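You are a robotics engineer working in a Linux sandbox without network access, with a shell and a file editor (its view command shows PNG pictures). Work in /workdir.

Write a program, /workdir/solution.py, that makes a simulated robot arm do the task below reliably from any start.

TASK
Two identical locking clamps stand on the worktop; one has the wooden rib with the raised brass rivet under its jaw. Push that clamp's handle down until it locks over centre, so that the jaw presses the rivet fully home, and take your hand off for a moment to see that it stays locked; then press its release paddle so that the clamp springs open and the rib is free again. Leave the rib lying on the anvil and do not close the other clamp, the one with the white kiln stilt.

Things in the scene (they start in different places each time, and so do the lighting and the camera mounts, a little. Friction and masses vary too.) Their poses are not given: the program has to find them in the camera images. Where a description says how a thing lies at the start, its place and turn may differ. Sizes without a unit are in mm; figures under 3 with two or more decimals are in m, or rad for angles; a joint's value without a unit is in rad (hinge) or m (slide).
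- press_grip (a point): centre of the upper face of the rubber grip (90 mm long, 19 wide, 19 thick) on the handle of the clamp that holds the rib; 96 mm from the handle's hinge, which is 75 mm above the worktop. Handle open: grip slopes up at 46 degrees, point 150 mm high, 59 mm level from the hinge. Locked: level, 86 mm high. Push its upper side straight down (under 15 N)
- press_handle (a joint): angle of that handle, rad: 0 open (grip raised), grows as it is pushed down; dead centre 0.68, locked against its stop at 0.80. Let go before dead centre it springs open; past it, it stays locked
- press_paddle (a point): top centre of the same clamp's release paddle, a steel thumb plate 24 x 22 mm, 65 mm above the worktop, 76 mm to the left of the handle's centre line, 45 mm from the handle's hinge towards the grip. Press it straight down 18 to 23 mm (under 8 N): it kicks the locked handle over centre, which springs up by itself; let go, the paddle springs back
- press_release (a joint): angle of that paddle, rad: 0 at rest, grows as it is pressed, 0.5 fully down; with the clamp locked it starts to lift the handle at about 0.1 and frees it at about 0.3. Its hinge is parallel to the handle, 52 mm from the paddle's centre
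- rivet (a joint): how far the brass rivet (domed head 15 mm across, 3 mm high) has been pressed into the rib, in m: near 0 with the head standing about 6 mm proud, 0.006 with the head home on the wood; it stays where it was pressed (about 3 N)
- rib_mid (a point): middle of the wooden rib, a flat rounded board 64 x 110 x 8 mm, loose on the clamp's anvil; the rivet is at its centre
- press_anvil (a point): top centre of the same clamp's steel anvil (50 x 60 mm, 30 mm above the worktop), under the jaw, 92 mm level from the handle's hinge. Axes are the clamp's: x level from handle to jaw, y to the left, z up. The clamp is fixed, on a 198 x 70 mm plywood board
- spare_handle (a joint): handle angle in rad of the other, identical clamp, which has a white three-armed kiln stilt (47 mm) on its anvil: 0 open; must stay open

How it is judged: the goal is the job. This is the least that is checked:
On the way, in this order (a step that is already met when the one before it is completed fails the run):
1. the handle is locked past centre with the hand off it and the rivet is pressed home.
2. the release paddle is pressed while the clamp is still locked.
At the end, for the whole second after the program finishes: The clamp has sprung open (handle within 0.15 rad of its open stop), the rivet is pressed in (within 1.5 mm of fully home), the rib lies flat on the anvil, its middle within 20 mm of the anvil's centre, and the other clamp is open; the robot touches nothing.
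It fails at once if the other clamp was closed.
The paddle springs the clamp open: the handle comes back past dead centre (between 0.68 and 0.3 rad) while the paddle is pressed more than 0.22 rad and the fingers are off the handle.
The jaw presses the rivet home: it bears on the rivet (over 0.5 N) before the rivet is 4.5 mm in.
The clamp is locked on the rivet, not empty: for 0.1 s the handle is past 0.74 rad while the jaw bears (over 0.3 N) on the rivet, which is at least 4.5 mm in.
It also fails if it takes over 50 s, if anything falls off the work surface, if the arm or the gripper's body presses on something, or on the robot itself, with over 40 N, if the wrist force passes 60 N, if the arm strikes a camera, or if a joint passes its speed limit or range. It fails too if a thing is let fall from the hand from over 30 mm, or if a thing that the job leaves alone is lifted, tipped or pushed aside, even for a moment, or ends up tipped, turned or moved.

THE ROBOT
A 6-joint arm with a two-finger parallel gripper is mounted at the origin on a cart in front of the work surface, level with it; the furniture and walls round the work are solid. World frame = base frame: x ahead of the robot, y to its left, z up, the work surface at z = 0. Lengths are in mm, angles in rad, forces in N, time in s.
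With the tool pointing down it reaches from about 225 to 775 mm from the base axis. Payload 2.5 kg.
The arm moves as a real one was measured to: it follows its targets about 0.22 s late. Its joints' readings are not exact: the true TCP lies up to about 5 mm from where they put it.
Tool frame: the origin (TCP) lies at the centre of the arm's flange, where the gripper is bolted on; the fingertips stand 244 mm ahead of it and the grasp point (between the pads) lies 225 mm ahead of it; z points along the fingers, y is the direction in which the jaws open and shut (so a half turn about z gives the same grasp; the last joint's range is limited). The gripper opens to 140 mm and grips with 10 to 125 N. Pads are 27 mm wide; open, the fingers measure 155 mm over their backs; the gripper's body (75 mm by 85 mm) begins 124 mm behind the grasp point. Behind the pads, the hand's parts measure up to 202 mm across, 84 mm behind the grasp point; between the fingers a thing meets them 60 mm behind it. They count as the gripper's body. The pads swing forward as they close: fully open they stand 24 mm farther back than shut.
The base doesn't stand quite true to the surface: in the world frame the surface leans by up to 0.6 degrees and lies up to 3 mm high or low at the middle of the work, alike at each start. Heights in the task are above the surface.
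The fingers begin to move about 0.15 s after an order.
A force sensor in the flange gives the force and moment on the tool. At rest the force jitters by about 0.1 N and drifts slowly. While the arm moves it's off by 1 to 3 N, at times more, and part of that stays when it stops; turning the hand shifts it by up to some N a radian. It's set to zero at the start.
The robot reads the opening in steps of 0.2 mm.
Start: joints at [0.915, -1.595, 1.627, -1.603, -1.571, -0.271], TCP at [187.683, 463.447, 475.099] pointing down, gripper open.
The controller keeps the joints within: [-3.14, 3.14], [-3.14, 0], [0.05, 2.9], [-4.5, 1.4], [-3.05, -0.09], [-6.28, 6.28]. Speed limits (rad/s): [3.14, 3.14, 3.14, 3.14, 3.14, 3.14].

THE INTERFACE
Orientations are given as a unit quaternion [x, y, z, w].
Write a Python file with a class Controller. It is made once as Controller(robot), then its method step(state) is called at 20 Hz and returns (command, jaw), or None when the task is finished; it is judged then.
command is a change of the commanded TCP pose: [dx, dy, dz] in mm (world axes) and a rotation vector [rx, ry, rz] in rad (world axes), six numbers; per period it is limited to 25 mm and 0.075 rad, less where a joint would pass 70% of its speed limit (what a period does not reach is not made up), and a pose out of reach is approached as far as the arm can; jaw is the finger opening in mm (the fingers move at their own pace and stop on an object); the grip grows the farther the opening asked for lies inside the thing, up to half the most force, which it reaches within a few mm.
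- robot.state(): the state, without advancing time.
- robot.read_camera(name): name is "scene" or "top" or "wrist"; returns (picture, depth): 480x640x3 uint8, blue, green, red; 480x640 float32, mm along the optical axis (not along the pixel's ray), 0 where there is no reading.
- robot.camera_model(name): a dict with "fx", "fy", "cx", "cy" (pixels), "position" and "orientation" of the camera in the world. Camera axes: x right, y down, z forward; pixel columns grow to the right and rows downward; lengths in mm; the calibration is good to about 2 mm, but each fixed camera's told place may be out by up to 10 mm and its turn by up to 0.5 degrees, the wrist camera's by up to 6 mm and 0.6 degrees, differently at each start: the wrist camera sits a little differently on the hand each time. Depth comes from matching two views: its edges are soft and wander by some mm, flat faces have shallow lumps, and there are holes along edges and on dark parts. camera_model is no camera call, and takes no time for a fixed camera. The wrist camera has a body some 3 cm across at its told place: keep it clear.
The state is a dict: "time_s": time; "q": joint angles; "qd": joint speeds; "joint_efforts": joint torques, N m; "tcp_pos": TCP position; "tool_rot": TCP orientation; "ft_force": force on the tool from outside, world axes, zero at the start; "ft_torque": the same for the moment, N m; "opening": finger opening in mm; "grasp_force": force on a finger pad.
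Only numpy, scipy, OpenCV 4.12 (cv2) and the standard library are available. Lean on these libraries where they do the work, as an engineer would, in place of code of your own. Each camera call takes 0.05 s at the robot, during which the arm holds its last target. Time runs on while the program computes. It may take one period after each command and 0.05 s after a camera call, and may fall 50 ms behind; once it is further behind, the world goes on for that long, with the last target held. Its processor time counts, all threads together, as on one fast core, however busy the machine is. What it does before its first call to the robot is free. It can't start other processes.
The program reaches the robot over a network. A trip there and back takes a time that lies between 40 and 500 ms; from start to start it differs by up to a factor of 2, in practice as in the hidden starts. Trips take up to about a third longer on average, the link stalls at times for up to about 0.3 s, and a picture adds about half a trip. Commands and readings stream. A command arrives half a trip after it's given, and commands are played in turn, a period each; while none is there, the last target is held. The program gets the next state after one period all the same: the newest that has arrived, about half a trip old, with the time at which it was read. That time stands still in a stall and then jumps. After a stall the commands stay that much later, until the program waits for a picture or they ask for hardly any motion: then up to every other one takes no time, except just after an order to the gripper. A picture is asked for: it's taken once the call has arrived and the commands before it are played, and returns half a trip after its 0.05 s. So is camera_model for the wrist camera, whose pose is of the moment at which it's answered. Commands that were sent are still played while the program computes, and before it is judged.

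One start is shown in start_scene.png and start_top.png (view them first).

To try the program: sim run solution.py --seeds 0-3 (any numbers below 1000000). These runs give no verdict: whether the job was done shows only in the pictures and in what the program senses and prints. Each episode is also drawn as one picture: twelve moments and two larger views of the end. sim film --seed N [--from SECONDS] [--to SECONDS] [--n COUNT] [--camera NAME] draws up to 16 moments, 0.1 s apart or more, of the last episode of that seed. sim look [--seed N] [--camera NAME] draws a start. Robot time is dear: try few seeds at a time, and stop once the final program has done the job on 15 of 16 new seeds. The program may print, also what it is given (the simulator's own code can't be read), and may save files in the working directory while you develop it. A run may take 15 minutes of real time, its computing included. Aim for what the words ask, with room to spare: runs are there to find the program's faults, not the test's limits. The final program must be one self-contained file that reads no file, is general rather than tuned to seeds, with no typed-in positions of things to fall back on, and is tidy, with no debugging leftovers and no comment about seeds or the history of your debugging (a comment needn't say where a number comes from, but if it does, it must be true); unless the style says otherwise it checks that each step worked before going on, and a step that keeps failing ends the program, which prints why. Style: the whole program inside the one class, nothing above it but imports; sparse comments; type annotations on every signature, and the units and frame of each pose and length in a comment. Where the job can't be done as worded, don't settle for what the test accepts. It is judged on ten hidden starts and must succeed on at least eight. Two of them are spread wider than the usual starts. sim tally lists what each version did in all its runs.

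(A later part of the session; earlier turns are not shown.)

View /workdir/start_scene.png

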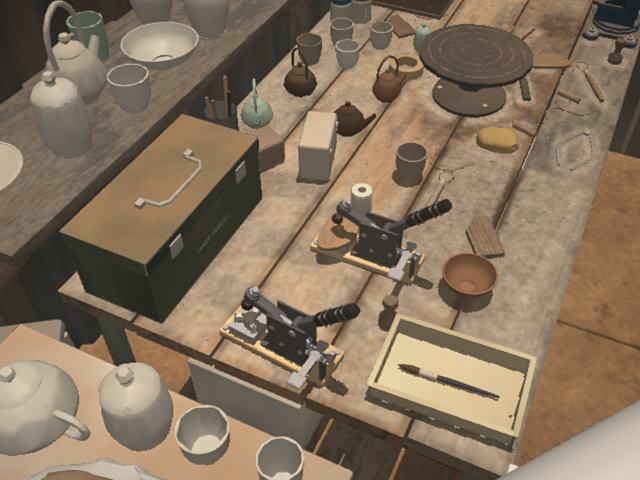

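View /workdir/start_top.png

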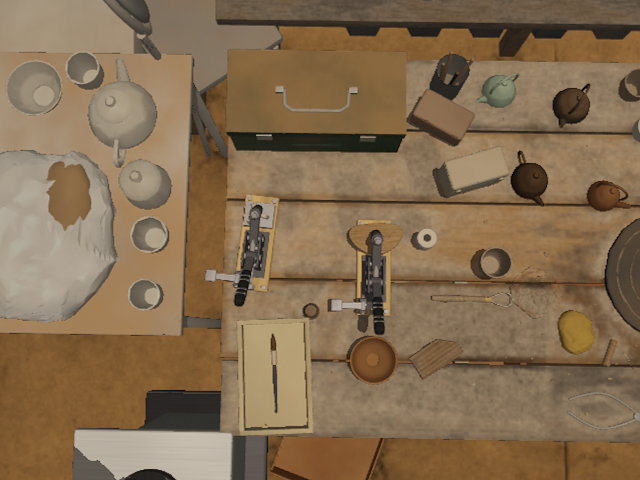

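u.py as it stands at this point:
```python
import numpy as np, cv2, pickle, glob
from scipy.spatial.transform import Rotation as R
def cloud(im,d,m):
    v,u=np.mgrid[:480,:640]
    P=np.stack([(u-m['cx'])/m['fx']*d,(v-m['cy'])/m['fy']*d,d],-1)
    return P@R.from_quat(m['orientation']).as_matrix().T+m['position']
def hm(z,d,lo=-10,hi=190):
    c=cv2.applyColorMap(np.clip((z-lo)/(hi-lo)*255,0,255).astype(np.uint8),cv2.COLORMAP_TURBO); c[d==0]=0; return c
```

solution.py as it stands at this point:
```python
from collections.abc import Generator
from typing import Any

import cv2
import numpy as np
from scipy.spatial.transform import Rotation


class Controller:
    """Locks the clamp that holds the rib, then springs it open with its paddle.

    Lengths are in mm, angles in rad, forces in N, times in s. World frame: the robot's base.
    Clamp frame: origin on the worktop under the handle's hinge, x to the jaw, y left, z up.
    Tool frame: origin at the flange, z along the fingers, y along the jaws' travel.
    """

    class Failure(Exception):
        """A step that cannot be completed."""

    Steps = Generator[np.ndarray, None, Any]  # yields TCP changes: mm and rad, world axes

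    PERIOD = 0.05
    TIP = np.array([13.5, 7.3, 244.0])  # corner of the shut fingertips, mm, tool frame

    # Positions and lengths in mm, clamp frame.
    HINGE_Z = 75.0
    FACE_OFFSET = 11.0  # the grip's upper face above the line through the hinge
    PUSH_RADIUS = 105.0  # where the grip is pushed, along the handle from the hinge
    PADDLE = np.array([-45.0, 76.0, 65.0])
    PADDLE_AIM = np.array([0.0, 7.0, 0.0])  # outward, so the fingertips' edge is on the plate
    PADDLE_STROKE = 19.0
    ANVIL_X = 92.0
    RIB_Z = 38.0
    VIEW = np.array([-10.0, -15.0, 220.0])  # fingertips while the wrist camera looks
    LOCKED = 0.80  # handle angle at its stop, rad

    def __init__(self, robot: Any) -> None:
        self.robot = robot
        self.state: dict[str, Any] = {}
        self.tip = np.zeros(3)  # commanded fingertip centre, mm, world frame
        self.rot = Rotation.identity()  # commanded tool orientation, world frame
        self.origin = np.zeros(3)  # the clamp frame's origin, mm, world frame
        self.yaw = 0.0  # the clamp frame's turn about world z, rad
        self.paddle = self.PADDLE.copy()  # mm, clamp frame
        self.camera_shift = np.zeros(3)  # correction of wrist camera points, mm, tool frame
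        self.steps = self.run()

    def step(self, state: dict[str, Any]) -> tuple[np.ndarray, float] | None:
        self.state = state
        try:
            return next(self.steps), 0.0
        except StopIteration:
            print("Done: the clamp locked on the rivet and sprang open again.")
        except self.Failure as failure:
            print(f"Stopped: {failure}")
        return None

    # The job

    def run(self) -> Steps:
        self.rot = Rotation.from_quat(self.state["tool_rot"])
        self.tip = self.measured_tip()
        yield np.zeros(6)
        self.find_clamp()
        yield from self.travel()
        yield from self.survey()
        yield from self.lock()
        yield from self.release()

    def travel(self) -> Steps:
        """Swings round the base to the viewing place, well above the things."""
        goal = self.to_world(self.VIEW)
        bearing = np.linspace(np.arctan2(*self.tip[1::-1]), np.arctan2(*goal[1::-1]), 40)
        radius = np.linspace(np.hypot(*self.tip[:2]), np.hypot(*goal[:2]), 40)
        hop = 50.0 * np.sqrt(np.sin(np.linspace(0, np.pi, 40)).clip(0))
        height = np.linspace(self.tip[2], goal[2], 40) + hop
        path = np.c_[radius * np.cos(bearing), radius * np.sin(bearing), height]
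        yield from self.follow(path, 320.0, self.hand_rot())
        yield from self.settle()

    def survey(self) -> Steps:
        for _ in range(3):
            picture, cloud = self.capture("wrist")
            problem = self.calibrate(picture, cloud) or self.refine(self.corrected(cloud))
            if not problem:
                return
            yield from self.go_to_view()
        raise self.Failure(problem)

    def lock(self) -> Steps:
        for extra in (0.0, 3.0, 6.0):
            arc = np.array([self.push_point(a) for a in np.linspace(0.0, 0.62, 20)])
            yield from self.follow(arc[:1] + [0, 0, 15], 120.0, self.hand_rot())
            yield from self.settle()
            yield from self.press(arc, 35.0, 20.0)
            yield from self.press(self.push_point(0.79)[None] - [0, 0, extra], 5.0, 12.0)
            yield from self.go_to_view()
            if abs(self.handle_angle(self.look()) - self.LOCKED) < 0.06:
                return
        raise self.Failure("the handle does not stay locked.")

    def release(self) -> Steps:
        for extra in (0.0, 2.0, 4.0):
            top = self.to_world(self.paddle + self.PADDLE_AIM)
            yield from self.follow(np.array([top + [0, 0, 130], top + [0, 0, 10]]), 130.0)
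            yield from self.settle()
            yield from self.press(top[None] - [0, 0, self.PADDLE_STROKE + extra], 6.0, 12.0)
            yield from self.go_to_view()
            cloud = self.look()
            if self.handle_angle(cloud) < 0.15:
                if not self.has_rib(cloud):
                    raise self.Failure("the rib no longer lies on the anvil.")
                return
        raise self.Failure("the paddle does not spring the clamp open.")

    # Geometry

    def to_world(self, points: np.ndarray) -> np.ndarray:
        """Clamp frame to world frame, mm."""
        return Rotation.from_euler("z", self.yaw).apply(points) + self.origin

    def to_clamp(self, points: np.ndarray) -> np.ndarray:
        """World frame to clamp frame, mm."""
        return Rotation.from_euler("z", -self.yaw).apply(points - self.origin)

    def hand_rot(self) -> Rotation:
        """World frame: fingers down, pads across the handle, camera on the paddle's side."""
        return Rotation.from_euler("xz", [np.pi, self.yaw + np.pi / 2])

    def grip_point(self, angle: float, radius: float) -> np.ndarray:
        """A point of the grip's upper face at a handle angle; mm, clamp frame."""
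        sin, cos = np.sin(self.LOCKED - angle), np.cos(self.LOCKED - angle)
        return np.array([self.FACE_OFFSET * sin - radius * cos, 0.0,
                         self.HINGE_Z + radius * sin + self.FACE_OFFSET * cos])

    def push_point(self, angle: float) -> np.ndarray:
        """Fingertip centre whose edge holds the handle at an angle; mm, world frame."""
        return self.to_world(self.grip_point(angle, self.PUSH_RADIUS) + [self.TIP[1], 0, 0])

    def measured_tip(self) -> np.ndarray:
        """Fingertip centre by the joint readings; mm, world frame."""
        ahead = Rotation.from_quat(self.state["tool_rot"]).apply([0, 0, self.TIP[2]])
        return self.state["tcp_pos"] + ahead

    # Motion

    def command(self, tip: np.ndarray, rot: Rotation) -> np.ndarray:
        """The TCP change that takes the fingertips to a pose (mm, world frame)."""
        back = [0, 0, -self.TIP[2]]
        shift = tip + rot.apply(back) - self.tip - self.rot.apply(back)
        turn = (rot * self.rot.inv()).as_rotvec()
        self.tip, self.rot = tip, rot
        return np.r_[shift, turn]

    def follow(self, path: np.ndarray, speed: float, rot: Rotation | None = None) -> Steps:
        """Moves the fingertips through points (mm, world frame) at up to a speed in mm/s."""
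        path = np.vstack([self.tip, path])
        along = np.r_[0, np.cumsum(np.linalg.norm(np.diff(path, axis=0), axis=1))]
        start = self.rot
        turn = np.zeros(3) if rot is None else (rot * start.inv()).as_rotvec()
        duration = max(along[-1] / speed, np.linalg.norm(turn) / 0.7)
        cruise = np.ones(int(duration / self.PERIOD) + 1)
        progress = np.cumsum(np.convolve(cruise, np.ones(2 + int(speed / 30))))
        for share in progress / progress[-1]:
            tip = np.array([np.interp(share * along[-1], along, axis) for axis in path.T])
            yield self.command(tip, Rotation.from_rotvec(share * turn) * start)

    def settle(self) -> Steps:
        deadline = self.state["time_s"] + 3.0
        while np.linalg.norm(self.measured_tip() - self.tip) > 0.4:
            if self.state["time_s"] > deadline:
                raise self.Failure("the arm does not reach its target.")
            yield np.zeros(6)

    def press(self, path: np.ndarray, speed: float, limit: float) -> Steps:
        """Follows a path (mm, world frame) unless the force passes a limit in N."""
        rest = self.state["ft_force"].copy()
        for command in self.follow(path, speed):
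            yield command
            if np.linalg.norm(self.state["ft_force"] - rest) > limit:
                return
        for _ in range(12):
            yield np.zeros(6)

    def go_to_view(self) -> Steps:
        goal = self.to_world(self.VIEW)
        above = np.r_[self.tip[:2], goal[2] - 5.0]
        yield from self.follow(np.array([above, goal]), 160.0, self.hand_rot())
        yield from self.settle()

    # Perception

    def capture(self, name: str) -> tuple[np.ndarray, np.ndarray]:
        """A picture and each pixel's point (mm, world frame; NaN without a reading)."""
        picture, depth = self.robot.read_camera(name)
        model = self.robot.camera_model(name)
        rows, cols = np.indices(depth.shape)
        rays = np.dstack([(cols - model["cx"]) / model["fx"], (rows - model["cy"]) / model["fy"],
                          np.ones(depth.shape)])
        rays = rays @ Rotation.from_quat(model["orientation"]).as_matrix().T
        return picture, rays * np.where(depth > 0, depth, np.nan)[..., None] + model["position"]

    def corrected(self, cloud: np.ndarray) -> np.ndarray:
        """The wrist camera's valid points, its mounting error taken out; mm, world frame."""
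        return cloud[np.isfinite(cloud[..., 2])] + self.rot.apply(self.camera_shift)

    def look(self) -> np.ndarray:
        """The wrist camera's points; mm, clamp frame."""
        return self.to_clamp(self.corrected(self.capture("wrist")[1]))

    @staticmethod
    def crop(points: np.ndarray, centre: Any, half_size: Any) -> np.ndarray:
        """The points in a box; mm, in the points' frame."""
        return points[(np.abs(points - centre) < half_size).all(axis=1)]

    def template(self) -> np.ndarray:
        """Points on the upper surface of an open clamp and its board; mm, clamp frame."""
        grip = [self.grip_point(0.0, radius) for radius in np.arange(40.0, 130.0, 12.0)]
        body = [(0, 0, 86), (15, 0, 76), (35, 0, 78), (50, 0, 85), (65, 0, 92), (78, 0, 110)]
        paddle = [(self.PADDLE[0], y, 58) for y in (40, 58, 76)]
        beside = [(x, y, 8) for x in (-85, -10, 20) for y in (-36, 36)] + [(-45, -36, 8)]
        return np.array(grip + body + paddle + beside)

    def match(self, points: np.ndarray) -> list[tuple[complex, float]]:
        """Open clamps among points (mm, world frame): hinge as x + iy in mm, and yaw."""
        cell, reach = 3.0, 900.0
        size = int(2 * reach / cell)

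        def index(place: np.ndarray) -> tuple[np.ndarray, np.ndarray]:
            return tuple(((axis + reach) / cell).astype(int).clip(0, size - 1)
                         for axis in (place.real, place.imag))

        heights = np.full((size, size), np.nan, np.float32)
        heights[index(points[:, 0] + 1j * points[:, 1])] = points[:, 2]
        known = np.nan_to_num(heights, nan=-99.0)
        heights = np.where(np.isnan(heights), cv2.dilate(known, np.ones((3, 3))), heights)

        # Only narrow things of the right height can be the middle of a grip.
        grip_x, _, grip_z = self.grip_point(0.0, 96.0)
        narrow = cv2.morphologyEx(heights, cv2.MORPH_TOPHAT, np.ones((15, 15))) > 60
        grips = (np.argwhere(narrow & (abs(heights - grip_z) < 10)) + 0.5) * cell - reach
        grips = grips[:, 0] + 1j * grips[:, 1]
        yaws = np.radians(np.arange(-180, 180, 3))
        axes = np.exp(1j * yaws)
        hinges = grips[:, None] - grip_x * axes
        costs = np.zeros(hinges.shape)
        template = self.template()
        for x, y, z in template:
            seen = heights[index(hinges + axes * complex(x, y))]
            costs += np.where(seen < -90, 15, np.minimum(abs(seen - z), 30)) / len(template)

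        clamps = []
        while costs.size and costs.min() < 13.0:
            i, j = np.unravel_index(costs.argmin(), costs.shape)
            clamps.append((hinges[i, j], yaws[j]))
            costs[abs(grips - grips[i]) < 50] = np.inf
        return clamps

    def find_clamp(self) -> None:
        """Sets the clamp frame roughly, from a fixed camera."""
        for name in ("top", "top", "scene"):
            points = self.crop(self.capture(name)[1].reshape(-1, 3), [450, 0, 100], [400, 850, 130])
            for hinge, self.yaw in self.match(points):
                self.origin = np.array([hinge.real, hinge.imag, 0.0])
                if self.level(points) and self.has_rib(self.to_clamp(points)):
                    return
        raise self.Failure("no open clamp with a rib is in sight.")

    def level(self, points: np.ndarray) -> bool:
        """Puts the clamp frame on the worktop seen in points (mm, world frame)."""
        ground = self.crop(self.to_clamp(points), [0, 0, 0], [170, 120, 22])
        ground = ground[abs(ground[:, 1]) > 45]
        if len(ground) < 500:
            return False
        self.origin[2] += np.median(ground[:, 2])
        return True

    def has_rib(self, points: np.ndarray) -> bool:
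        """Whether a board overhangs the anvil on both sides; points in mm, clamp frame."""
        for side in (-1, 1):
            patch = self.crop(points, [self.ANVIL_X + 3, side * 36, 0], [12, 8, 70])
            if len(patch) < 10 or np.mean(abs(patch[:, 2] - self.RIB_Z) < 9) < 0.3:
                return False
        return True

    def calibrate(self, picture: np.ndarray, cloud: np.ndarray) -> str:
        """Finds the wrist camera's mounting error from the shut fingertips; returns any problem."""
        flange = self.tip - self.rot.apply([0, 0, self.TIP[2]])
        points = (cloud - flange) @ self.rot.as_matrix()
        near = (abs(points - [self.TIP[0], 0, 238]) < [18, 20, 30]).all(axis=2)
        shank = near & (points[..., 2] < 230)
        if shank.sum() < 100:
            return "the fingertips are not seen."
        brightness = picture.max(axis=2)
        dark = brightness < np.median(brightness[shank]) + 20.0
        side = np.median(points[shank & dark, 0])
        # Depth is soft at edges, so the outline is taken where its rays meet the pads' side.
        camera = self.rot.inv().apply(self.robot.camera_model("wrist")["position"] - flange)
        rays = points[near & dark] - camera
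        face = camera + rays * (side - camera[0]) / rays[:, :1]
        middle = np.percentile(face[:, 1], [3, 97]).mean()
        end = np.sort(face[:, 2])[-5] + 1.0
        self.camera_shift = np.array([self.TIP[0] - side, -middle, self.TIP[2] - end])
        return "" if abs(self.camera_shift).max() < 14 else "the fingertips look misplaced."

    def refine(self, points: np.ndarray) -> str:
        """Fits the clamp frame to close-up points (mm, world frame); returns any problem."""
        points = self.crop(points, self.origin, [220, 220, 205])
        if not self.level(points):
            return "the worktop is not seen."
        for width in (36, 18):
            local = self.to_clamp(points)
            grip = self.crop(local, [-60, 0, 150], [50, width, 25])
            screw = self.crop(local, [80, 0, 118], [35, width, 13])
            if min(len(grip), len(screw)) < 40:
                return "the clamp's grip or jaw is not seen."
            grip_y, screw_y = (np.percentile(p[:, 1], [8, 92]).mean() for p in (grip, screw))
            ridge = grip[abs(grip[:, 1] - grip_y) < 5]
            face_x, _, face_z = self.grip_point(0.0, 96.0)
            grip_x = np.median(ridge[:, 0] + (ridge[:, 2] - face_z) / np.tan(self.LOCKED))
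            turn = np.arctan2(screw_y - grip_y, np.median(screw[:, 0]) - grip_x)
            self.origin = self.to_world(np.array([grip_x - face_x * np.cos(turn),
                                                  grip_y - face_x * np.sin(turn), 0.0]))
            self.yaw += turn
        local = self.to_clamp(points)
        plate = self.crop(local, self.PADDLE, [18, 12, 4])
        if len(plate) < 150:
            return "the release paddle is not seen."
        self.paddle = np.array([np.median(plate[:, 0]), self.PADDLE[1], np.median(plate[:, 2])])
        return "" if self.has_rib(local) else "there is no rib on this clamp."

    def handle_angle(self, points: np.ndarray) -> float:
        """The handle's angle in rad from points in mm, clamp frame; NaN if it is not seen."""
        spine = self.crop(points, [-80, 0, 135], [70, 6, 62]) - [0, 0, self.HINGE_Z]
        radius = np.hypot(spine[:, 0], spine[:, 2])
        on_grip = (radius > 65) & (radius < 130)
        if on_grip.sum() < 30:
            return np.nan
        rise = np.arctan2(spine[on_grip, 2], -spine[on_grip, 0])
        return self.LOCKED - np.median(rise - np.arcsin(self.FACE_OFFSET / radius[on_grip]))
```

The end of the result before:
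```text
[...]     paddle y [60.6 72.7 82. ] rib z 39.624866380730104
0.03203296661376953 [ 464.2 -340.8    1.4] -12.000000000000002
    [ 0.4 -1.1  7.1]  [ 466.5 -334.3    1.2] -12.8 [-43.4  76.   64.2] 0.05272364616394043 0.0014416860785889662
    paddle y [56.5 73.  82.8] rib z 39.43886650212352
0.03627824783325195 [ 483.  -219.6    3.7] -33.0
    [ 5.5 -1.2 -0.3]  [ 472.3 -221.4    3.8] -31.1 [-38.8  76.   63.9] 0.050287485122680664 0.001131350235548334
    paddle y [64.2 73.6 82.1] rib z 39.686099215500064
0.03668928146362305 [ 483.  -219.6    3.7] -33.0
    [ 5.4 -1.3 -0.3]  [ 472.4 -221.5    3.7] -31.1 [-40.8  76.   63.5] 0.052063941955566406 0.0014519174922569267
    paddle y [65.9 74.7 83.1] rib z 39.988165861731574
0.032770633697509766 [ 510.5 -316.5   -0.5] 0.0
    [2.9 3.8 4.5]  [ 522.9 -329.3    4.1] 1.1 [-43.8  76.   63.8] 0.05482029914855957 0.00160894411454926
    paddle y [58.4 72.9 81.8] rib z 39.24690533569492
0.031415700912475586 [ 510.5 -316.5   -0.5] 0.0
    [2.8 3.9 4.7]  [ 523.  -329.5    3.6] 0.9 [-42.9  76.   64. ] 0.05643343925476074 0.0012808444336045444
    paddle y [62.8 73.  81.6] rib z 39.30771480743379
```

```bash
cd /workdir; python3 - <<'E'
s=open('solution.py').read()
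s=s.replace('''for name in ("top", "top", "scene"):
            points = self.crop(self.capture(name)[1].reshape(-1, 3), [450, 0, 100], [400, 850, 130])''','''for _ in range(3):
            cloud = self.capture("top")[1].reshape(-1, 3)
            points = self.crop(cloud, [450, 0, 100], [440, 890, 130])''').replace("from a fixed camera","from the top camera")
open('solution.py','w').write(s)
E
cat > wrap.txt <<'E'

import pickle, os
Base=Controller
class Controller(Base):
    def __init__(s,r):
        super().__init__(r); s.log=[]; s.pics=[]
    def capture(s,n):
        a,b=super().capture(n); s.pics.append((n,a,b.astype(np.float32),s.rot.as_quat(),s.tip.copy())); return a,b
    def handle_angle(s,p):
        a=super().handle_angle(p); print('t',s.state['time_s'],'angle',round(a,3)); return a
    def step(s,st):
        c=super().step(st)
        s.log.append(np.r_[st['time_s'],s.tip,s.measured_tip(),st['ft_force']])
        if c is None:
            print('origin',s.origin.round(1),'yaw',np.degrees(s.yaw).round(1),'shift',s.camera_shift.round(1),'paddle',s.paddle.round(1))
            pickle.dump(dict(log=np.array(s.log),pics=s.pics,o=s.origin,yaw=s.yaw,shift=s.camera_shift,paddle=s.paddle),open(f'/workdir/d/r{s.origin[0]:.0f}_{-s.origin[1]:.0f}.pkl','wb'))
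        return c
E
cat solution.py wrap.txt > dev.py; sim run dev.py --seeds 1-2; which python3; python3 -c "import matplotlib"
```

```text
seed 1: ran (29.36 s, 0.19 s of it while the program computed)
  peaks (forces smoothed over 0.04 s; joint_speed as a share of its limit): {'wrist_N': 5.68, 'joint_speed': 0.22}
  printed:
    t 16.2583 angle 0.813
    t 27.5333 angle 0.001
    Done: the clamp locked on the rivet and sprang open again.
    origin [ 522.9 -329.4    4.5] yaw 0.8 shift [3.  3.9 3.9] paddle [-43.1  76.   63.8]
seed 2: ran (29.58 s, 0.13 s of it while the program computed)
  peaks (forces smoothed over 0.04 s; joint_speed as a share of its limit): {'wrist_N': 5.69, 'joint_speed': 0.2}
  printed:
    t 16.2083 angle 0.827
    t 27.7417 angle 0.0
    Done: the clamp locked on the rivet and sprang open again.
    origin [ 472.5 -221.9    3.4] yaw -31.1 shift [ 5.3 -1.2  0. ] paddle [-41.   76.   63.5]
seed 1 drawn, picture: /workdir/pics/film_9_1.png
seed 2 drawn, picture: /workdir/pics/film_9_2.png
2 run
/bin/python3
Traceback (most recent call last):
  File "<string>", line 1, in <module>
    import matplotlib
ModuleNotFoundError: No module named 'matplotlib'
```

```bash
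cd /workdir; cat > lg.py <<'E'
from u import *
import sys
np.set_printoptions(linewidth=250,suppress=True,precision=1)
o=pickle.load(open(sys.argv[1],'rb')); L=o['log']; Ri=R.from_euler('z',-o['yaw'])
c=Ri.apply(L[:,1:4]-o['o']); m=Ri.apply(L[:,4:7]-o['o']); F=Ri.apply(L[:,7:10])
for i in range(0,len(L),3):
    if (m[i,2]<175 and m[i,1]<20) or m[i,2]<80: print(f'{L[i,0]:.2f}',c[i],m[i],F[i])
E
python3 lg.py d/r523_329.pkl
```

View /workdir/pics/film_9_2.png

```text
6.46 [-58.  -0. 173.] [-56.7  -0.1 174.5] [1.2 1.3 0.1]
6.60 [-58.  -0. 173.] [-57.6  -0.  173.4] [2.  1.5 0. ]
6.74 [-58.   -0.  169.5] [-57.9  -0.  173.1] [1.7 1.3 0.5]
6.91 [-58.   -0.  164.2] [-57.9  -0.  173. ] [1.7 1.4 0.5]
7.05 [-58.  -0. 159.] [-57.9  -0.  171.9] [2.1 0.9 0.1]
7.20 [-61.2  -0.  155.3] [-57.9  -0.  168.2] [0.7 0.9 0.3]
7.36 [-65.1  -0.  151.8] [-58.   -0.  163.2] [0.5 0.8 0.9]
7.50 [-68.9  -0.  148.1] [-59.1  -0.  158.8] [1.6 1.5 3.5]
7.66 [-72.4   0.  144.2] [-62.1  -0.2 155.1] [1.3 1.1 5.7]
7.79 [-75.7  -0.  140.2] [-65.2  -0.2 152. ] [1.3 1.1 5.4]
7.96 [-78.9   0.  136. ] [-69.4  -0.2 147.6] [1.9 0.5 3. ]
8.10 [-81.8  -0.  131.6] [-72.6  -0.3 144.1] [1.5 0.8 4.8]
8.26 [-84.5   0.  127.1] [-76.1  -0.3 139.7] [1.1 0.  2.6]
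8.40 [-87.    0.  122.5] [-79.   -0.3 135.7] [2.  0.2 2.8]
8.56 [-89.2  -0.  117.8] [-82.   -0.4 131.2] [ 1.6 -0.   3.6]
8.71 [-91.2  -0.  112.9] [-84.7  -0.4 126.6] [ 1.9 -0.6  3. ]
8.86 [-93.  -0. 108.] [-87.1  -0.4 122. ] [ 1.7 -0.9  3.6]
9.01 [-94.   -0.  104.6] [-89.3  -0.4 117.3] [ 2.1 -0.7  1.6]
9.15 [-94.   -0.  104.6] [-91.1  -0.4 112.8] [ 2.2 -0.7  2.7]
9.31 [-94.   -0.  104.6] [-92.8  -0.3 108. ] [1.7 0.8 1.1]
9.46 [-94.   -0.  104.6] [-93.7  -0.1 105.7] [1.8 0.4 0.5]
9.58 [-94.   -0.  104.6] [-93.9  -0.1 105. ] [1.6 0.8 1.2]
9.76 [-94.2   0.  104. ] [-93.9  -0.1 104.8] [1.7 0.8 1.5]
9.92 [-94.3   0.  103.3] [-93.9  -0.1 104.7] [1.5 0.6 1.3]
10.06 [-94.5   0.  102.5] [-94.   -0.1 104.5] [1.7 0.7 1.3]
10.21 [-94.6  -0.  101.8] [-94.1  -0.1 104. ] [1.9 0.5 1.4]
10.36 [-94.7  -0.  101.1] [-94.3  -0.1 103.3] [1.6 0.5 1.2]
10.51 [-94.9  -0.  100.3] [-94.4  -0.1 102.5] [1.8 0.8 1.4]
10.65 [-95.   -0.   99.6] [-94.6  -0.1 101.8] [1.4 0.8 1. ]
10.81 [-95.2   0.   98.9] [-94.8  -0.1 101.1] [1.3 0.7 0.9]
10.95 [-95.3   0.   98.2] [-94.9  -0.1 100.4] [1.4 1.1 0.9]
11.09 [-95.5  -0.   97.4] [-95.1  -0.1  99.7] [1.2 1.  0.7]
11.26 [-95.6  -0.   96.7] [-95.2  -0.1  98.8] [1.3 0.8 0.6]
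11.39 [-95.8  -0.   96. ] [-95.3  -0.   98.2] [1.7 0.9 0.5]
11.55 [-95.9  -0.   95.2] [-95.5  -0.   97.4] [1.6 0.9 0.8]
11.70 [-96.1   0.   94.5] [-95.6  -0.   96.7] [1.1 0.7 0.2]
11.86 [-96.2   0.   93.8] [-95.8  -0.   95.9] [1.  0.7 0.3]
12.01 [-96.4  -0.   93. ] [-96.    0.   95.1] [1.5 0.5 0.3]
12.16 [-96.5  -0.   92.3] [-96.1  -0.   94.4] [1.5 0.9 0.4]
12.31 [-96.7  -0.   91.6] [-96.3   0.   93.7] [1.2 1.1 0.8]
12.46 [-96.8  -0.   90.8] [-96.4   0.   92.9] [0.8 1.  1. ]
12.58 [-97.    0.   90.1] [-96.5   0.   92.3] [1.1 1.6 0.8]
12.76 [-97.1   0.   89.4] [-96.7   0.   91.5] [0.5 1.6 1.2]
12.91 [-97.3  -0.   88.6] [-96.8   0.   90.7] [1.2 1.3 0.4]
13.04 [-97.4  -0.   87.9] [-97.    0.   90.1] [1.1 1.1 0.9]
13.19 [-97.6  -0.   87.2] [-97.1   0.   89.4] [0.8 1.  0.5]
13.35 [-97.6  -0.   87. ] [-97.3   0.   88.6] [1.5 1.4 0.8]
13.49 [-97.6  -0.   87. ] [-97.4   0.   87.9] [1.3 1.4 0.9]
13.66 [-97.6  -0.   87. ] [-97.5   0.   87.3] [1.4 1.3 0.5]
13.81 [-97.6  -0.   87. ] [-97.6   0.   87.1] [1.4 1.4 0.2]
13.95 [-97.6  -0.   90.4] [-97.6   0.   87.1] [1.3 1.5 0.3]
14.11 [-97.6  -0.  103.7] [-97.6   0.   87.1] [1.3 1.4 0.4]
14.26 [-97.6  -0.  125.8] [-97.6   0.1  87.9] [1.1 1.1 0.2]
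14.40 [-97.6  -0.  149. ] [-97.7   0.1  93.7] [ 0.8  1.4 -0.5]
14.55 [-97.6  -0.  172.3] [-97.6  -0.  107.9] [ 0.7  1.6 -1.1]
14.70 [-97.6  -0.  195.5] [-97.4  -0.2 128.3] [ 1.6  1.  -0.8]
14.86 [-93.9  -0.6 215.2] [-97.3  -0.3 152. ] [0.9 1.  0. ]
19.04 [-43.1  83.   73.8] [-43.1  83.   77.3] [ 1.1  0.7 -0.2]
19.18 [-43.1  83.   73.8] [-43.1  83.   74.9] [0.8 0.9 0.7]
19.33 [-43.1  83.   73.6] [-43.1  83.   74. ] [1.3 1.  0.5]
19.48 [-43.1  83.   72.7] [-43.1  83.   73.8] [1.5 0.6 0.2]
19.62 [-43.1  83.   71.8] [-43.1  83.   73.8] [1.3 0.7 0.3]
19.78 [-43.1  83.   70.9] [-43.1  83.   73.4] [1.1 0.5 0.4]
19.93 [-43.1  83.   70. ] [-43.1  83.   72.6] [1.  0.7 0.4]
20.07 [-43.1  83.   69.1] [-43.1  83.   71.8] [0.6 0.7 0.2]
20.23 [-43.1  83.   68.3] [-43.1  83.   70.9] [0.9 1.3 0.1]
20.38 [-43.1  83.   67.4] [-43.1  83.   70. ] [1.  1.2 0.1]
20.52 [-43.1  83.   66.5] [-43.1  83.   69.1] [1.4 1.1 0.5]
20.68 [-43.1  83.   65.6] [-43.1  83.   68.2] [1.2 0.5 0.8]
20.83 [-43.1  83.   64.7] [-43.1  83.   67.3] [0.8 0.4 0.7]
20.98 [-43.1  83.   63.8] [-43.1  83.   66.4] [1.1 1.  0.6]
21.13 [-43.1  83.   62.9] [-43.1  83.   65.5] [1.  0.9 0.4]
21.27 [-43.1  83.   62. ] [-43.1  83.   64.7] [1.3 1.4 0.3]
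21.43 [-43.1  83.   61.1] [-43.1  83.1  63.8] [1.1 1.8 1.5]
21.57 [-43.1  83.   60.2] [-43.1  83.1  62.9] [1.  2.1 1.6]
21.73 [-43.1  83.   59.3] [-43.1  83.1  62. ] [1.  1.9 1.8]
21.88 [-43.1  83.   58.4] [-43.1  83.1  61.1] [1.1 2.5 1.7]
22.01 [-43.1  83.   57.5] [-43.1  83.1  60.3] [1.1 2.2 1.1]
22.18 [-43.1  83.   56.6] [-43.   83.2  59.3] [0.8 3.2 2.6]
22.33 [-43.1  83.   55.7] [-43.   83.2  58.4] [1.  3.2 2.9]
22.48 [-43.1  83.   54.8] [-43.   83.2  57.5] [1.2 3.2 2.7]
22.63 [-43.1  83.   53.9] [-43.   83.2  56.6] [0.7 3.3 2.7]
22.78 [-43.1  83.   53. ] [-43.   83.2  55.7] [1.3 3.3 2.8]
22.93 [-43.1  83.   52.1] [-43.   83.2  54.8] [1.7 3.7 2.7]
23.07 [-43.1  83.   51.2] [-43.   83.2  54. ] [1.  4.  2.8]
23.23 [-43.1  83.   50.3] [-43.   83.2  53. ] [1.6 3.  2.4]
23.38 [-43.1  83.   49.4] [-43.   83.1  52.1] [1.5 2.6 2.4]
23.54 [-43.1  83.   48.5] [-43.   83.1  51.2] [1.4 2.6 2.2]
23.68 [-43.1  83.   47.6] [-43.   83.   50.4] [1.4 1.9 2.1]
23.83 [-43.1  83.   46.7] [-43.   83.   49.5] [2.  0.9 2.3]
23.98 [-43.1  83.   45.8] [-43.   82.9  48.6] [1.6 1.5 2.1]
24.14 [-43.1  83.   44.9] [-43.   82.8  47.7] [1.1 0.7 2.1]
24.27 [-43.1  83.   44.8] [-43.   82.8  46.9] [1.2 0.6 2.9]
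24.44 [-43.1  83.   44.8] [-43.   82.8  46. ] [0.9 0.7 2.3]
24.58 [-43.1  83.   44.8] [-43.   82.8  45.3] [1.5 0.8 2.2]
24.73 [-43.1  83.   44.8] [-43.   82.8  45.1] [1.5 0.9 2.5]
24.88 [-43.1  83.   48.1] [-43.   82.8  45. ] [1.3 0.5 2.6]
25.03 [-43.1  83.   61.5] [-43.   82.8  45. ] [1.4 0.7 2.5]
25.18 [-43.1  83.   83.9] [-43.   82.9  45.6] [1.9 1.2 2.4]
25.33 [-43.1  83.  107.4] [-43.1  83.3  51.5] [ 1.1  2.8 -0.3]
25.48 [-43.1  83.  130.8] [-43.1  83.   65.9] [ 1.1  0.9 -1.2]
```

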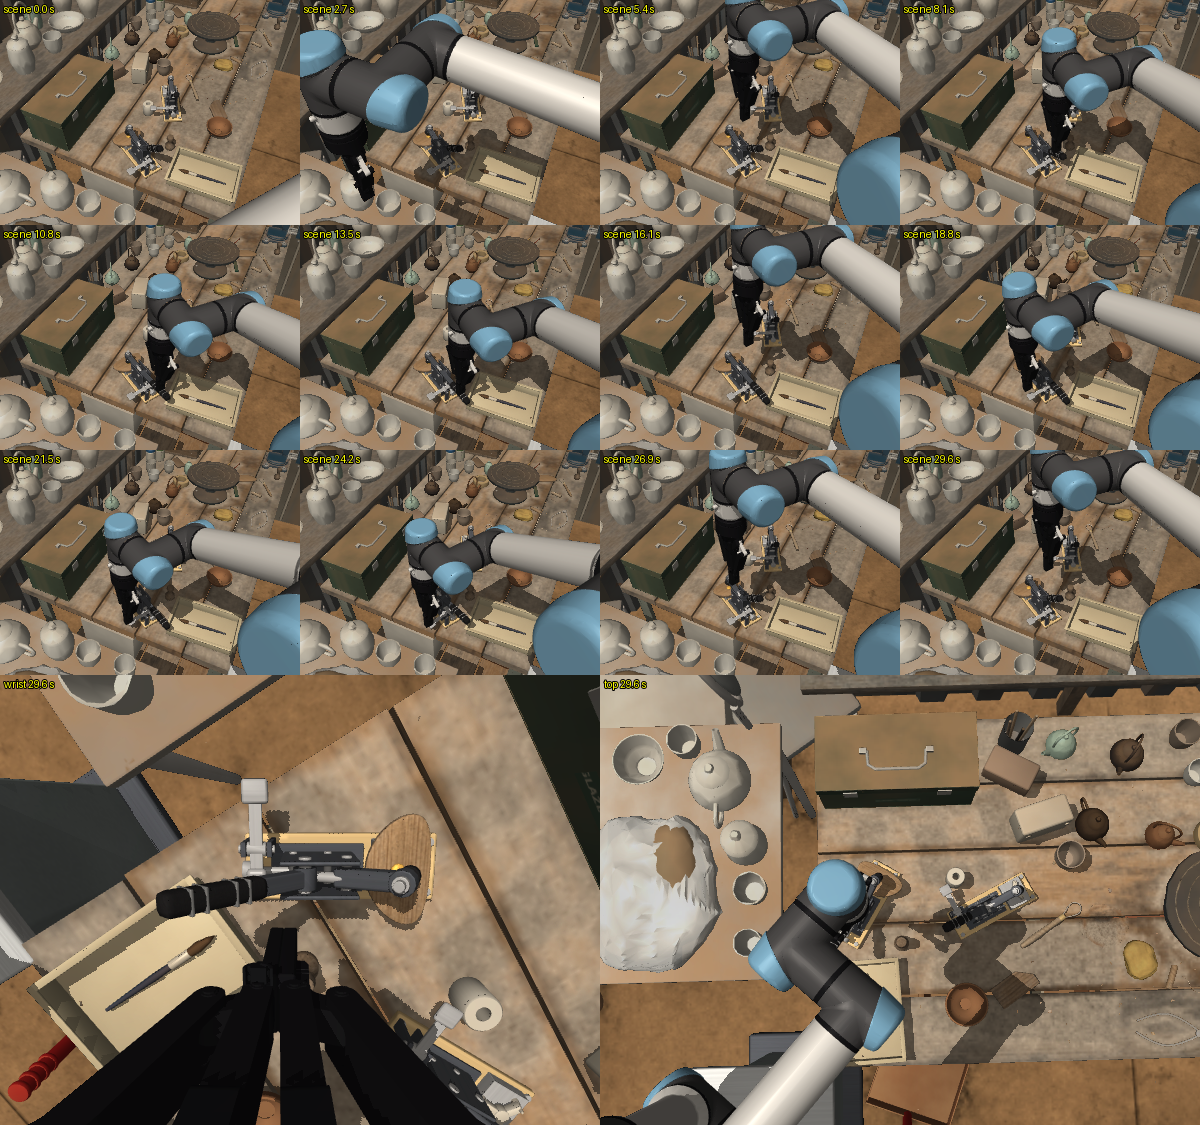

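```bash
cd /workdir; F=""; for s in $(seq 10 39); do F="$F $(sim look --seed $s --camera top | cut -d' ' -f2)"; done; python3 - $F <<'E'
import cv2,numpy as np,sys
I=[cv2.imread(f)[110:370,170:510] for f in sys.argv[1:]]
for k,i in enumerate(I): I[k]=cv2.putText(i.copy(),str(10+k),(3,20),0,.7,(0,255,255),2)
cv2.imwrite('m.png',np.vstack([np.hstack(I[i:i+5]) for i in range(0,30,5)]))
E
python3 - <<'E'
from u import *
rows=[]
for f in sorted(glob.glob('d/w*.pkl')):
    w=pickle.load(open(f,'rb'))['w'][2]; sl=np.s_[230:330,390:490]
    rows.append(cv2.resize(np.vstack([w[0][sl],hm(cloud(*w[:3])[...,2],w[1],35,75)[sl]]),None,fx=4,fy=4,interpolation=0))
cv2.imwrite('m2.png',np.hstack(rows))
E
```

View /workdir/m.png

View /workdir/m2.png

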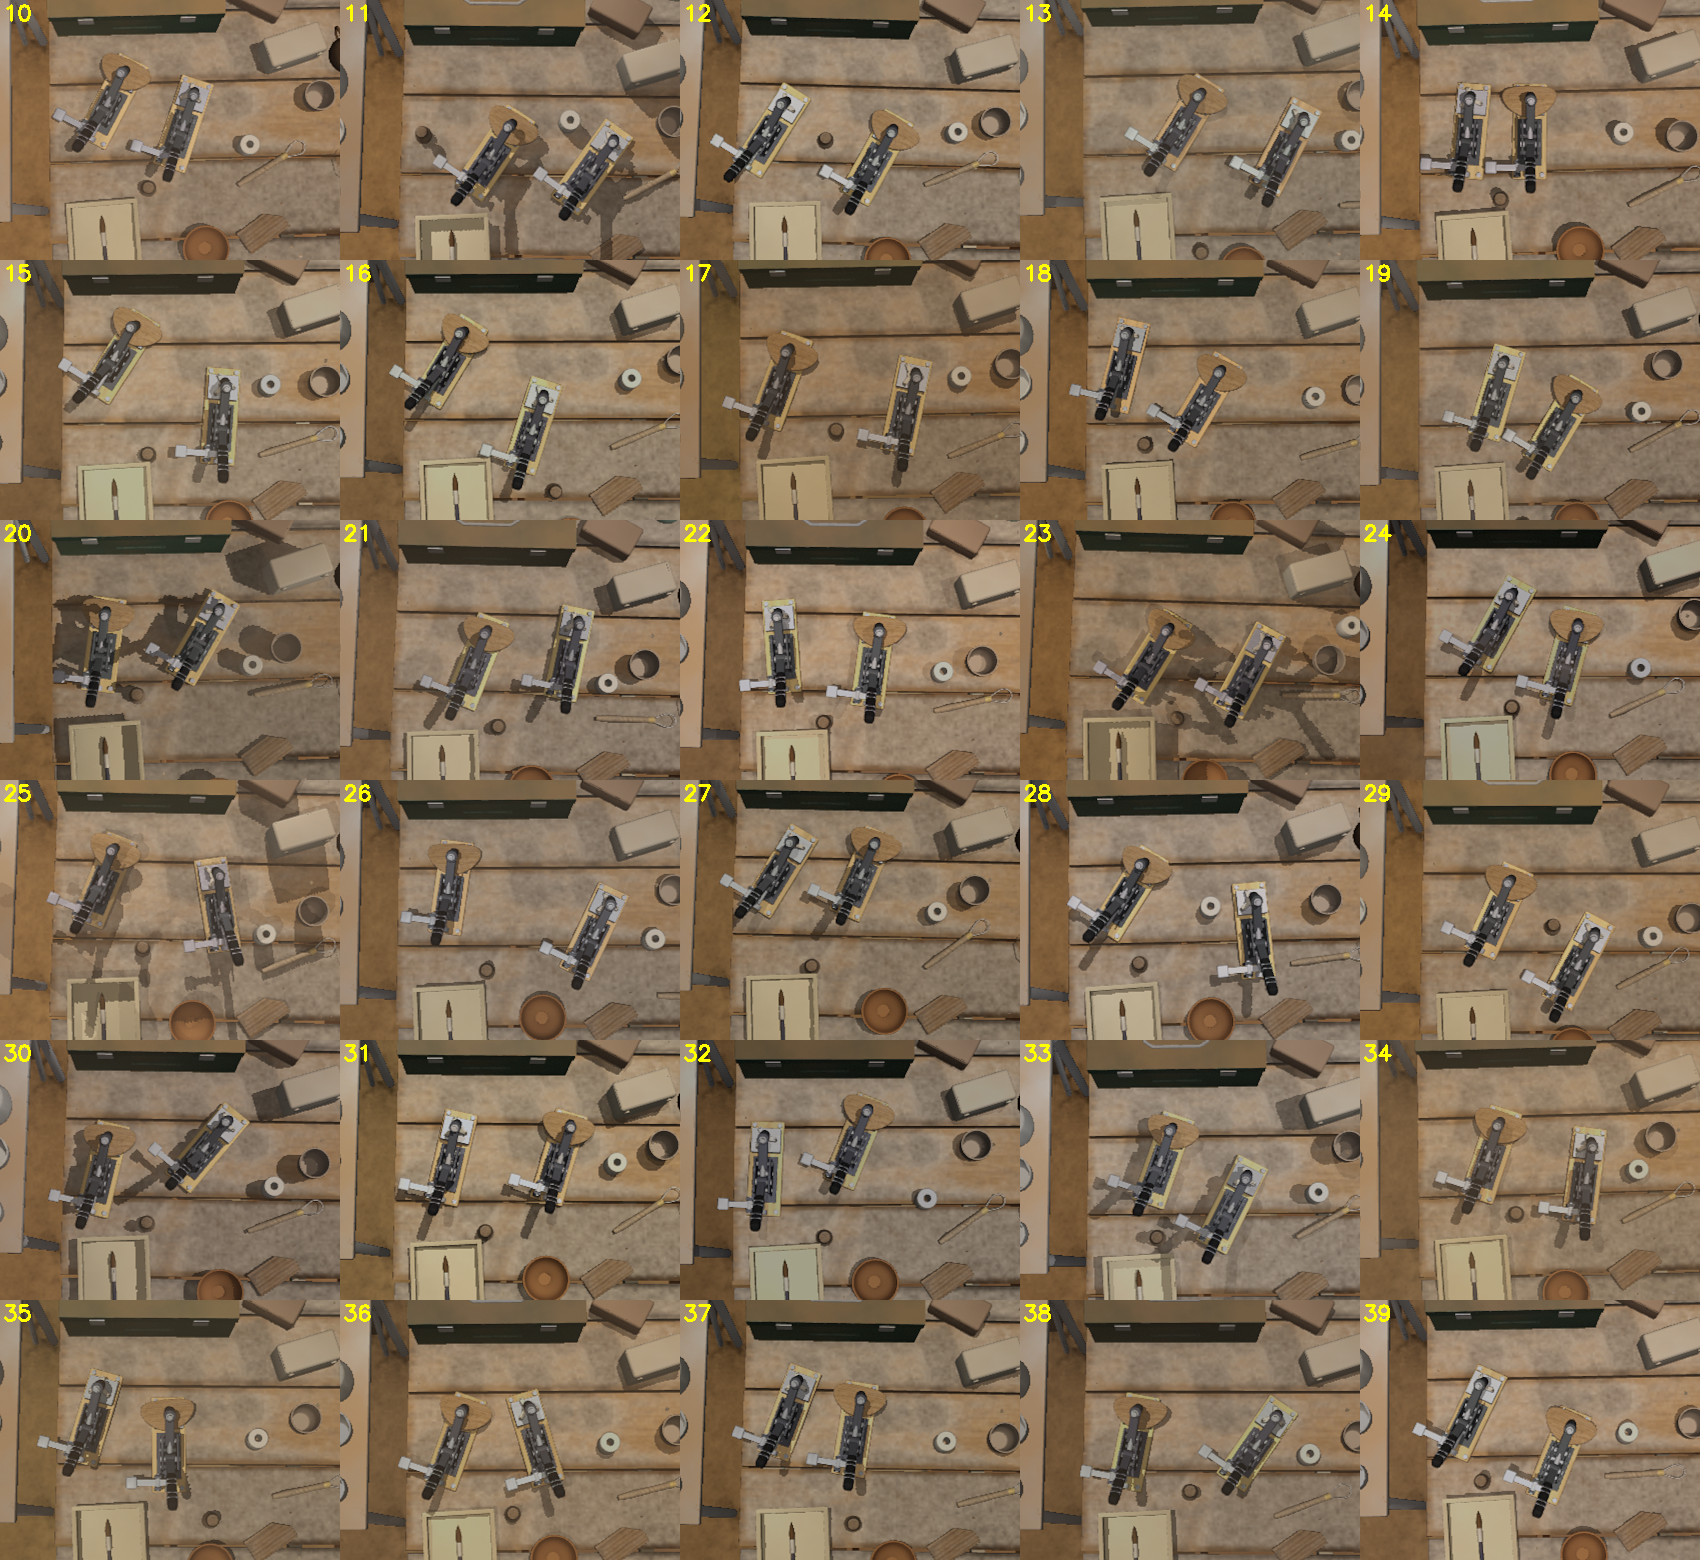

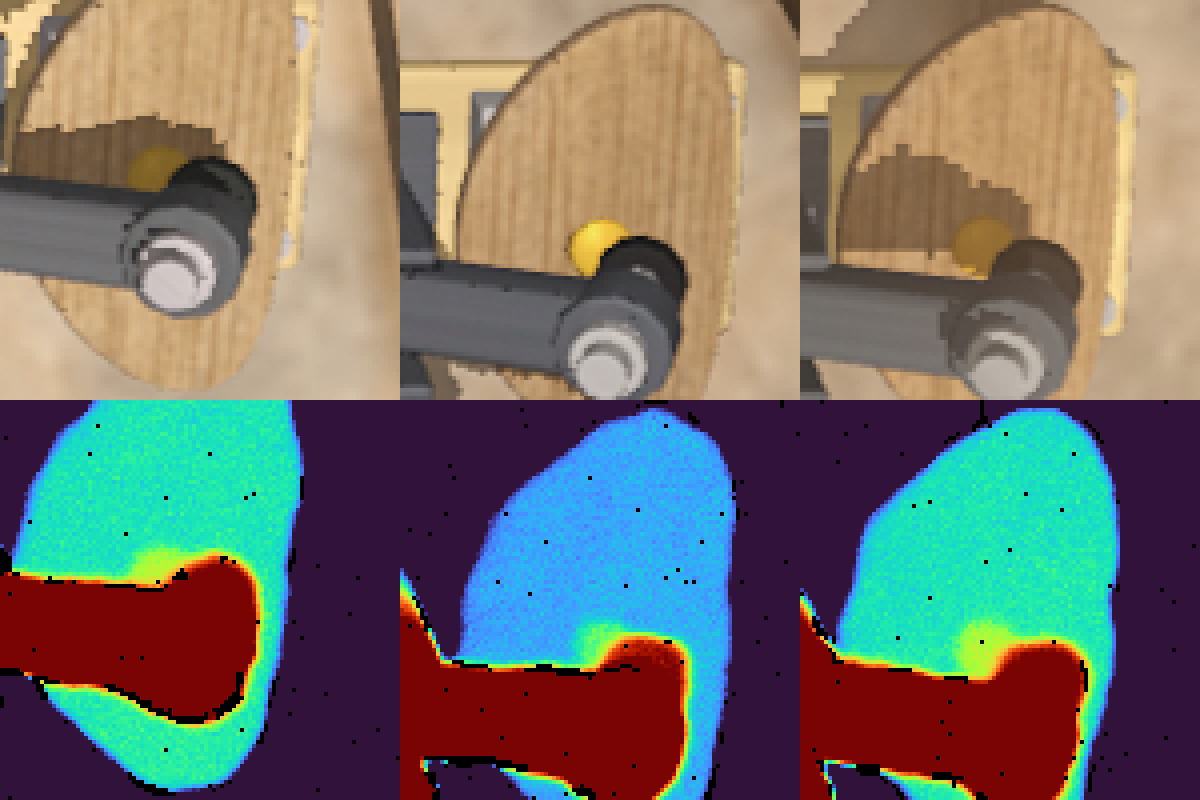

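```bash
cd /workdir; python3 - <<'E'
from u import *
np.set_printoptions(linewidth=250,suppress=True,precision=1)
w=pickle.load(open('d/w467_340.pkl','rb'))['w'][0]; im,d,m,st=w
T=(cloud(im,d,m)-st['tcp_pos'])@R.from_quat(st['tool_rot']).as_matrix()+[.5,0,7]
k=cv2.erode(((im.max(-1)<45)&(d>0)&(d<240)).astype(np.uint8),np.ones((3,3)))>0; T=T[k]
for b in range(0,170,10):
    q=T[abs(244-T[:,2]-b-5)<5]
    if len(q)>5: print(b,len(q),np.percentile(q[:,0],[50,99]),np.percentile(q[:,1],[.5,99.5]))
for f in sorted(glob.glob('d/w*.pkl')):
    im,d,m,st=pickle.load(open(f,'rb'))['w'][2]; h=cv2.cvtColor(im,cv2.COLOR_BGR2HSV)[230:330,390:490]; print(np.percentile(h[...,1],[50,80,95,98,99,99.9]))
E
python3 - <<'E'
s=open('/workdir/solution.py').read()
def rep(a,b):
    global s
    assert a in s,a
    s=s.replace(a,b)
rep('''    LOCKED = 0.80''','''    SIDE_VIEW = np.array([0.0, 65.0, 220.0])  # the same, to see the rivet under the jaw
    LOCKED = 0.80''')
rep('''        yield from self.release()
''','''        yield from self.release()
        yield from self.inspect()
''')
rep('''            cloud = self.look()
            if self.handle_angle(cloud) < 0.15:
                if not self.has_rib(cloud):
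                    raise self.Failure("the rib no longer lies on the anvil.")
                return
        raise self.Failure("the paddle does not spring the clamp open.")
''','''            points = self.look()
            if self.handle_angle(points) < 0.15:
                if self.rib_cover(points) < 0.4:
                    raise self.Failure("the rib no longer lies on the anvil.")
                return
        raise self.Failure("the paddle does not spring the clamp open.")

    def inspect(self) -> Steps:
        yield from self.go_to(self.SIDE_VIEW)
        for _ in range(2):
            height = self.rivet_height()
            if height < 3.5:
                return
        if np.isnan(height):
            raise self.Failure("the clamp is open again, but the rivet cannot be seen.")
        raise self.Failure(f"the rivet's head is still {height:.1f} mm above the rib.")
''')
rep('''    def go_to_view(self) -> Steps:
        goal = self.to_world(self.VIEW)
''','''    def go_to(self, view: np.ndarray) -> Steps:
        """Lifts the fingertips straight up, then moves them to a place (mm, clamp frame)."""
        goal = self.to_world(view)
''')
rep('self.go_to_view()','self.go_to(self.VIEW)')
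rep('''            for hinge, self.yaw in self.match(points):
                self.origin = np.array([hinge.real, hinge.imag, 0.0])
                if self.level(points) and self.has_rib(self.to_clamp(points)):
                    return
''','''            found = []
            for hinge, yaw in self.match(points)[:2]:
                self.origin, self.yaw = np.array([hinge.real, hinge.imag, 0.0]), yaw
                if self.level(points):
                    found.append((self.rib_cover(self.to_clamp(points)), self.origin, yaw))
            if found:
                cover, self.origin, self.yaw = max(found, key=lambda clamp: clamp[0])
                if cover > 0.3:
                    return
''')
a=s.index('    def has_rib'); b=s.index('    def calibrate')
s=s[:a]+'''    def rib_cover(self, points: np.ndarray) -> float:
        """Share at rib height on the barer side of the anvil; points in mm, clamp frame."""
        shares = []
        for side in (-1, 1):
            patch = self.crop(points, [self.ANVIL_X + 3, side * 39, 0], [12, 7, 70])
            shares.append(np.sum(abs(patch[:, 2] - self.RIB_Z) < 9) / max(len(patch), 10))
        return min(shares)

'''+s[b:]
rep('''"" if self.has_rib(local) else''','''"" if self.rib_cover(local) > 0.4 else''')
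s+='''
    def rivet_height(self) -> float:
        """Typical height in mm of the rivet's dome above the rib; NaN if it is not seen."""
        picture, cloud = self.capture("wrist")
        saturation = cv2.cvtColor(picture, cv2.COLOR_BGR2HSV)[np.isfinite(cloud[..., 2]), 1]
        points = self.to_clamp(self.corrected(cloud))
        inside = (abs(points - [self.ANVIL_X, 0, self.RIB_Z + 4]) < [20, 22, 12]).all(axis=1)
        if inside.sum() < 200:
            return np.nan
        points, saturation = points[inside], saturation[inside]
        brass = saturation > np.median(saturation) + 40
        if brass.sum() < 25:
            return np.nan
        return np.median(points[brass, 2]) - np.median(points[~brass, 2])
'''
rep("self.push_point(0.79)[None] - [0, 0, extra], 5.0","self.push_point(0.76)[None] - [0, 0, extra], 7.0")
open('/workdir/solution.py','w').write(s)
E
cat >> wrap.txt <<'E'
    def rib_cover(s,p):
        a=super().rib_cover(p); print('cover',round(a,2),end='; '); return a
    def rivet_height(s):
        a=super().rivet_height(); print('rivet',round(a,2)); return a
E
cat solution.py wrap.txt > dev.py; sim run dev.py --seeds 19; sim run dev.py --seeds 14;sim run dev.py --seeds 20
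```

```text
0 88 [13.5 13.9] [-6.   4.9]
10 102 [13.5 14. ] [-6.1  1.6]
20 95 [13.6 14. ] [-7.2  7.4]
30 138 [13.5 14.5] [-7.3 12.3]
40 209 [13.7 14.6] [-6.  12.4]
50 272 [13.3 16.4] [-4.2 12.2]
60 1029 [12.6 20.4] [-39.4  24. ]
70 1774 [10.8 13.9] [-35.4  31. ]
80 3438 [ 9.6 13. ] [-34.4  33.2]
90 3367 [11.9 13.2] [-36.5  36.8]
100 4735 [11.6 13.2] [-41.1  39.4]
110 5697 [11.2 13.2] [-42.9  42.9]
120 5466 [12.  13.5] [-47.1  46.1]
130 5392 [12.5 18.1] [-49.   50.3]
140 3004 [17.3 18.4] [-49.8  50.7]
[ 89. 104. 114. 120. 171. 182.]
[ 82. 110. 117. 123. 175. 189.]
[ 90. 116. 122. 128. 166. 169.]
seed 19: ran (30.5 s, 0.07 s of it while the program computed)
  peaks (forces smoothed over 0.04 s; joint_speed as a share of its limit): {'wrist_N': 5.74, 'joint_speed': 0.19}
  printed:
    cover 0.0; cover 0.53; cover 0.0; cover 0.8; t 15.575 angle 0.816
    t 26.8667 angle -0.002
    cover 0.91; rivet 2.44
    Done: the clamp locked on the rivet and sprang open again.
    origin [ 429.5 -406.2    5.3] yaw -32.4 shift [2.  2.2 0.3] paddle [-41.8  76.   64.9]
seed 19 drawn, picture: /workdir/pics/film_10_19.png
1 run
seed 14: ran (29.46 s, 0.18 s of it while the program computed)
  peaks (forces smoothed over 0.04 s; joint_speed as a share of its limit): {'wrist_N': 5.74, 'joint_speed': 0.22}
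  printed:
    cover 0.0; cover 0.96; cover 0.9; t 14.6333 angle 0.808
    t 25.8917 angle 0.001
    cover 0.94; rivet 2.76
    Done: the clamp locked on the rivet and sprang open again.
    origin [ 504.5 -356.1    3.4] yaw -2.5 shift [ 3.1 -1.3  3.6] paddle [-43.7  76.   64.2]
seed 14 drawn, picture: /workdir/pics/film_11_14.png
1 run
seed 20: ran (29.12 s, 0.18 s of it while the program computed)
  peaks (forces smoothed over 0.04 s; joint_speed as a share of its limit): {'wrist_N': 6.25, 'joint_speed': 0.22}
  printed:
    cover 0.74; cover 0.0; cover 0.72; t 14.3833 angle 0.802
    t 25.65 angle -0.004
    cover 0.76; rivet 2.92
    Done: the clamp locked on the rivet and sprang open again.
    origin [ 5.023e+02 -2.346e+02  1.000e-01] yaw -8.1 shift [ 1.  -0.   5.2] paddle [-43.5  76.   64.6]
seed 20 drawn, picture: /workdir/pics/film_12_20.png
1 run
```

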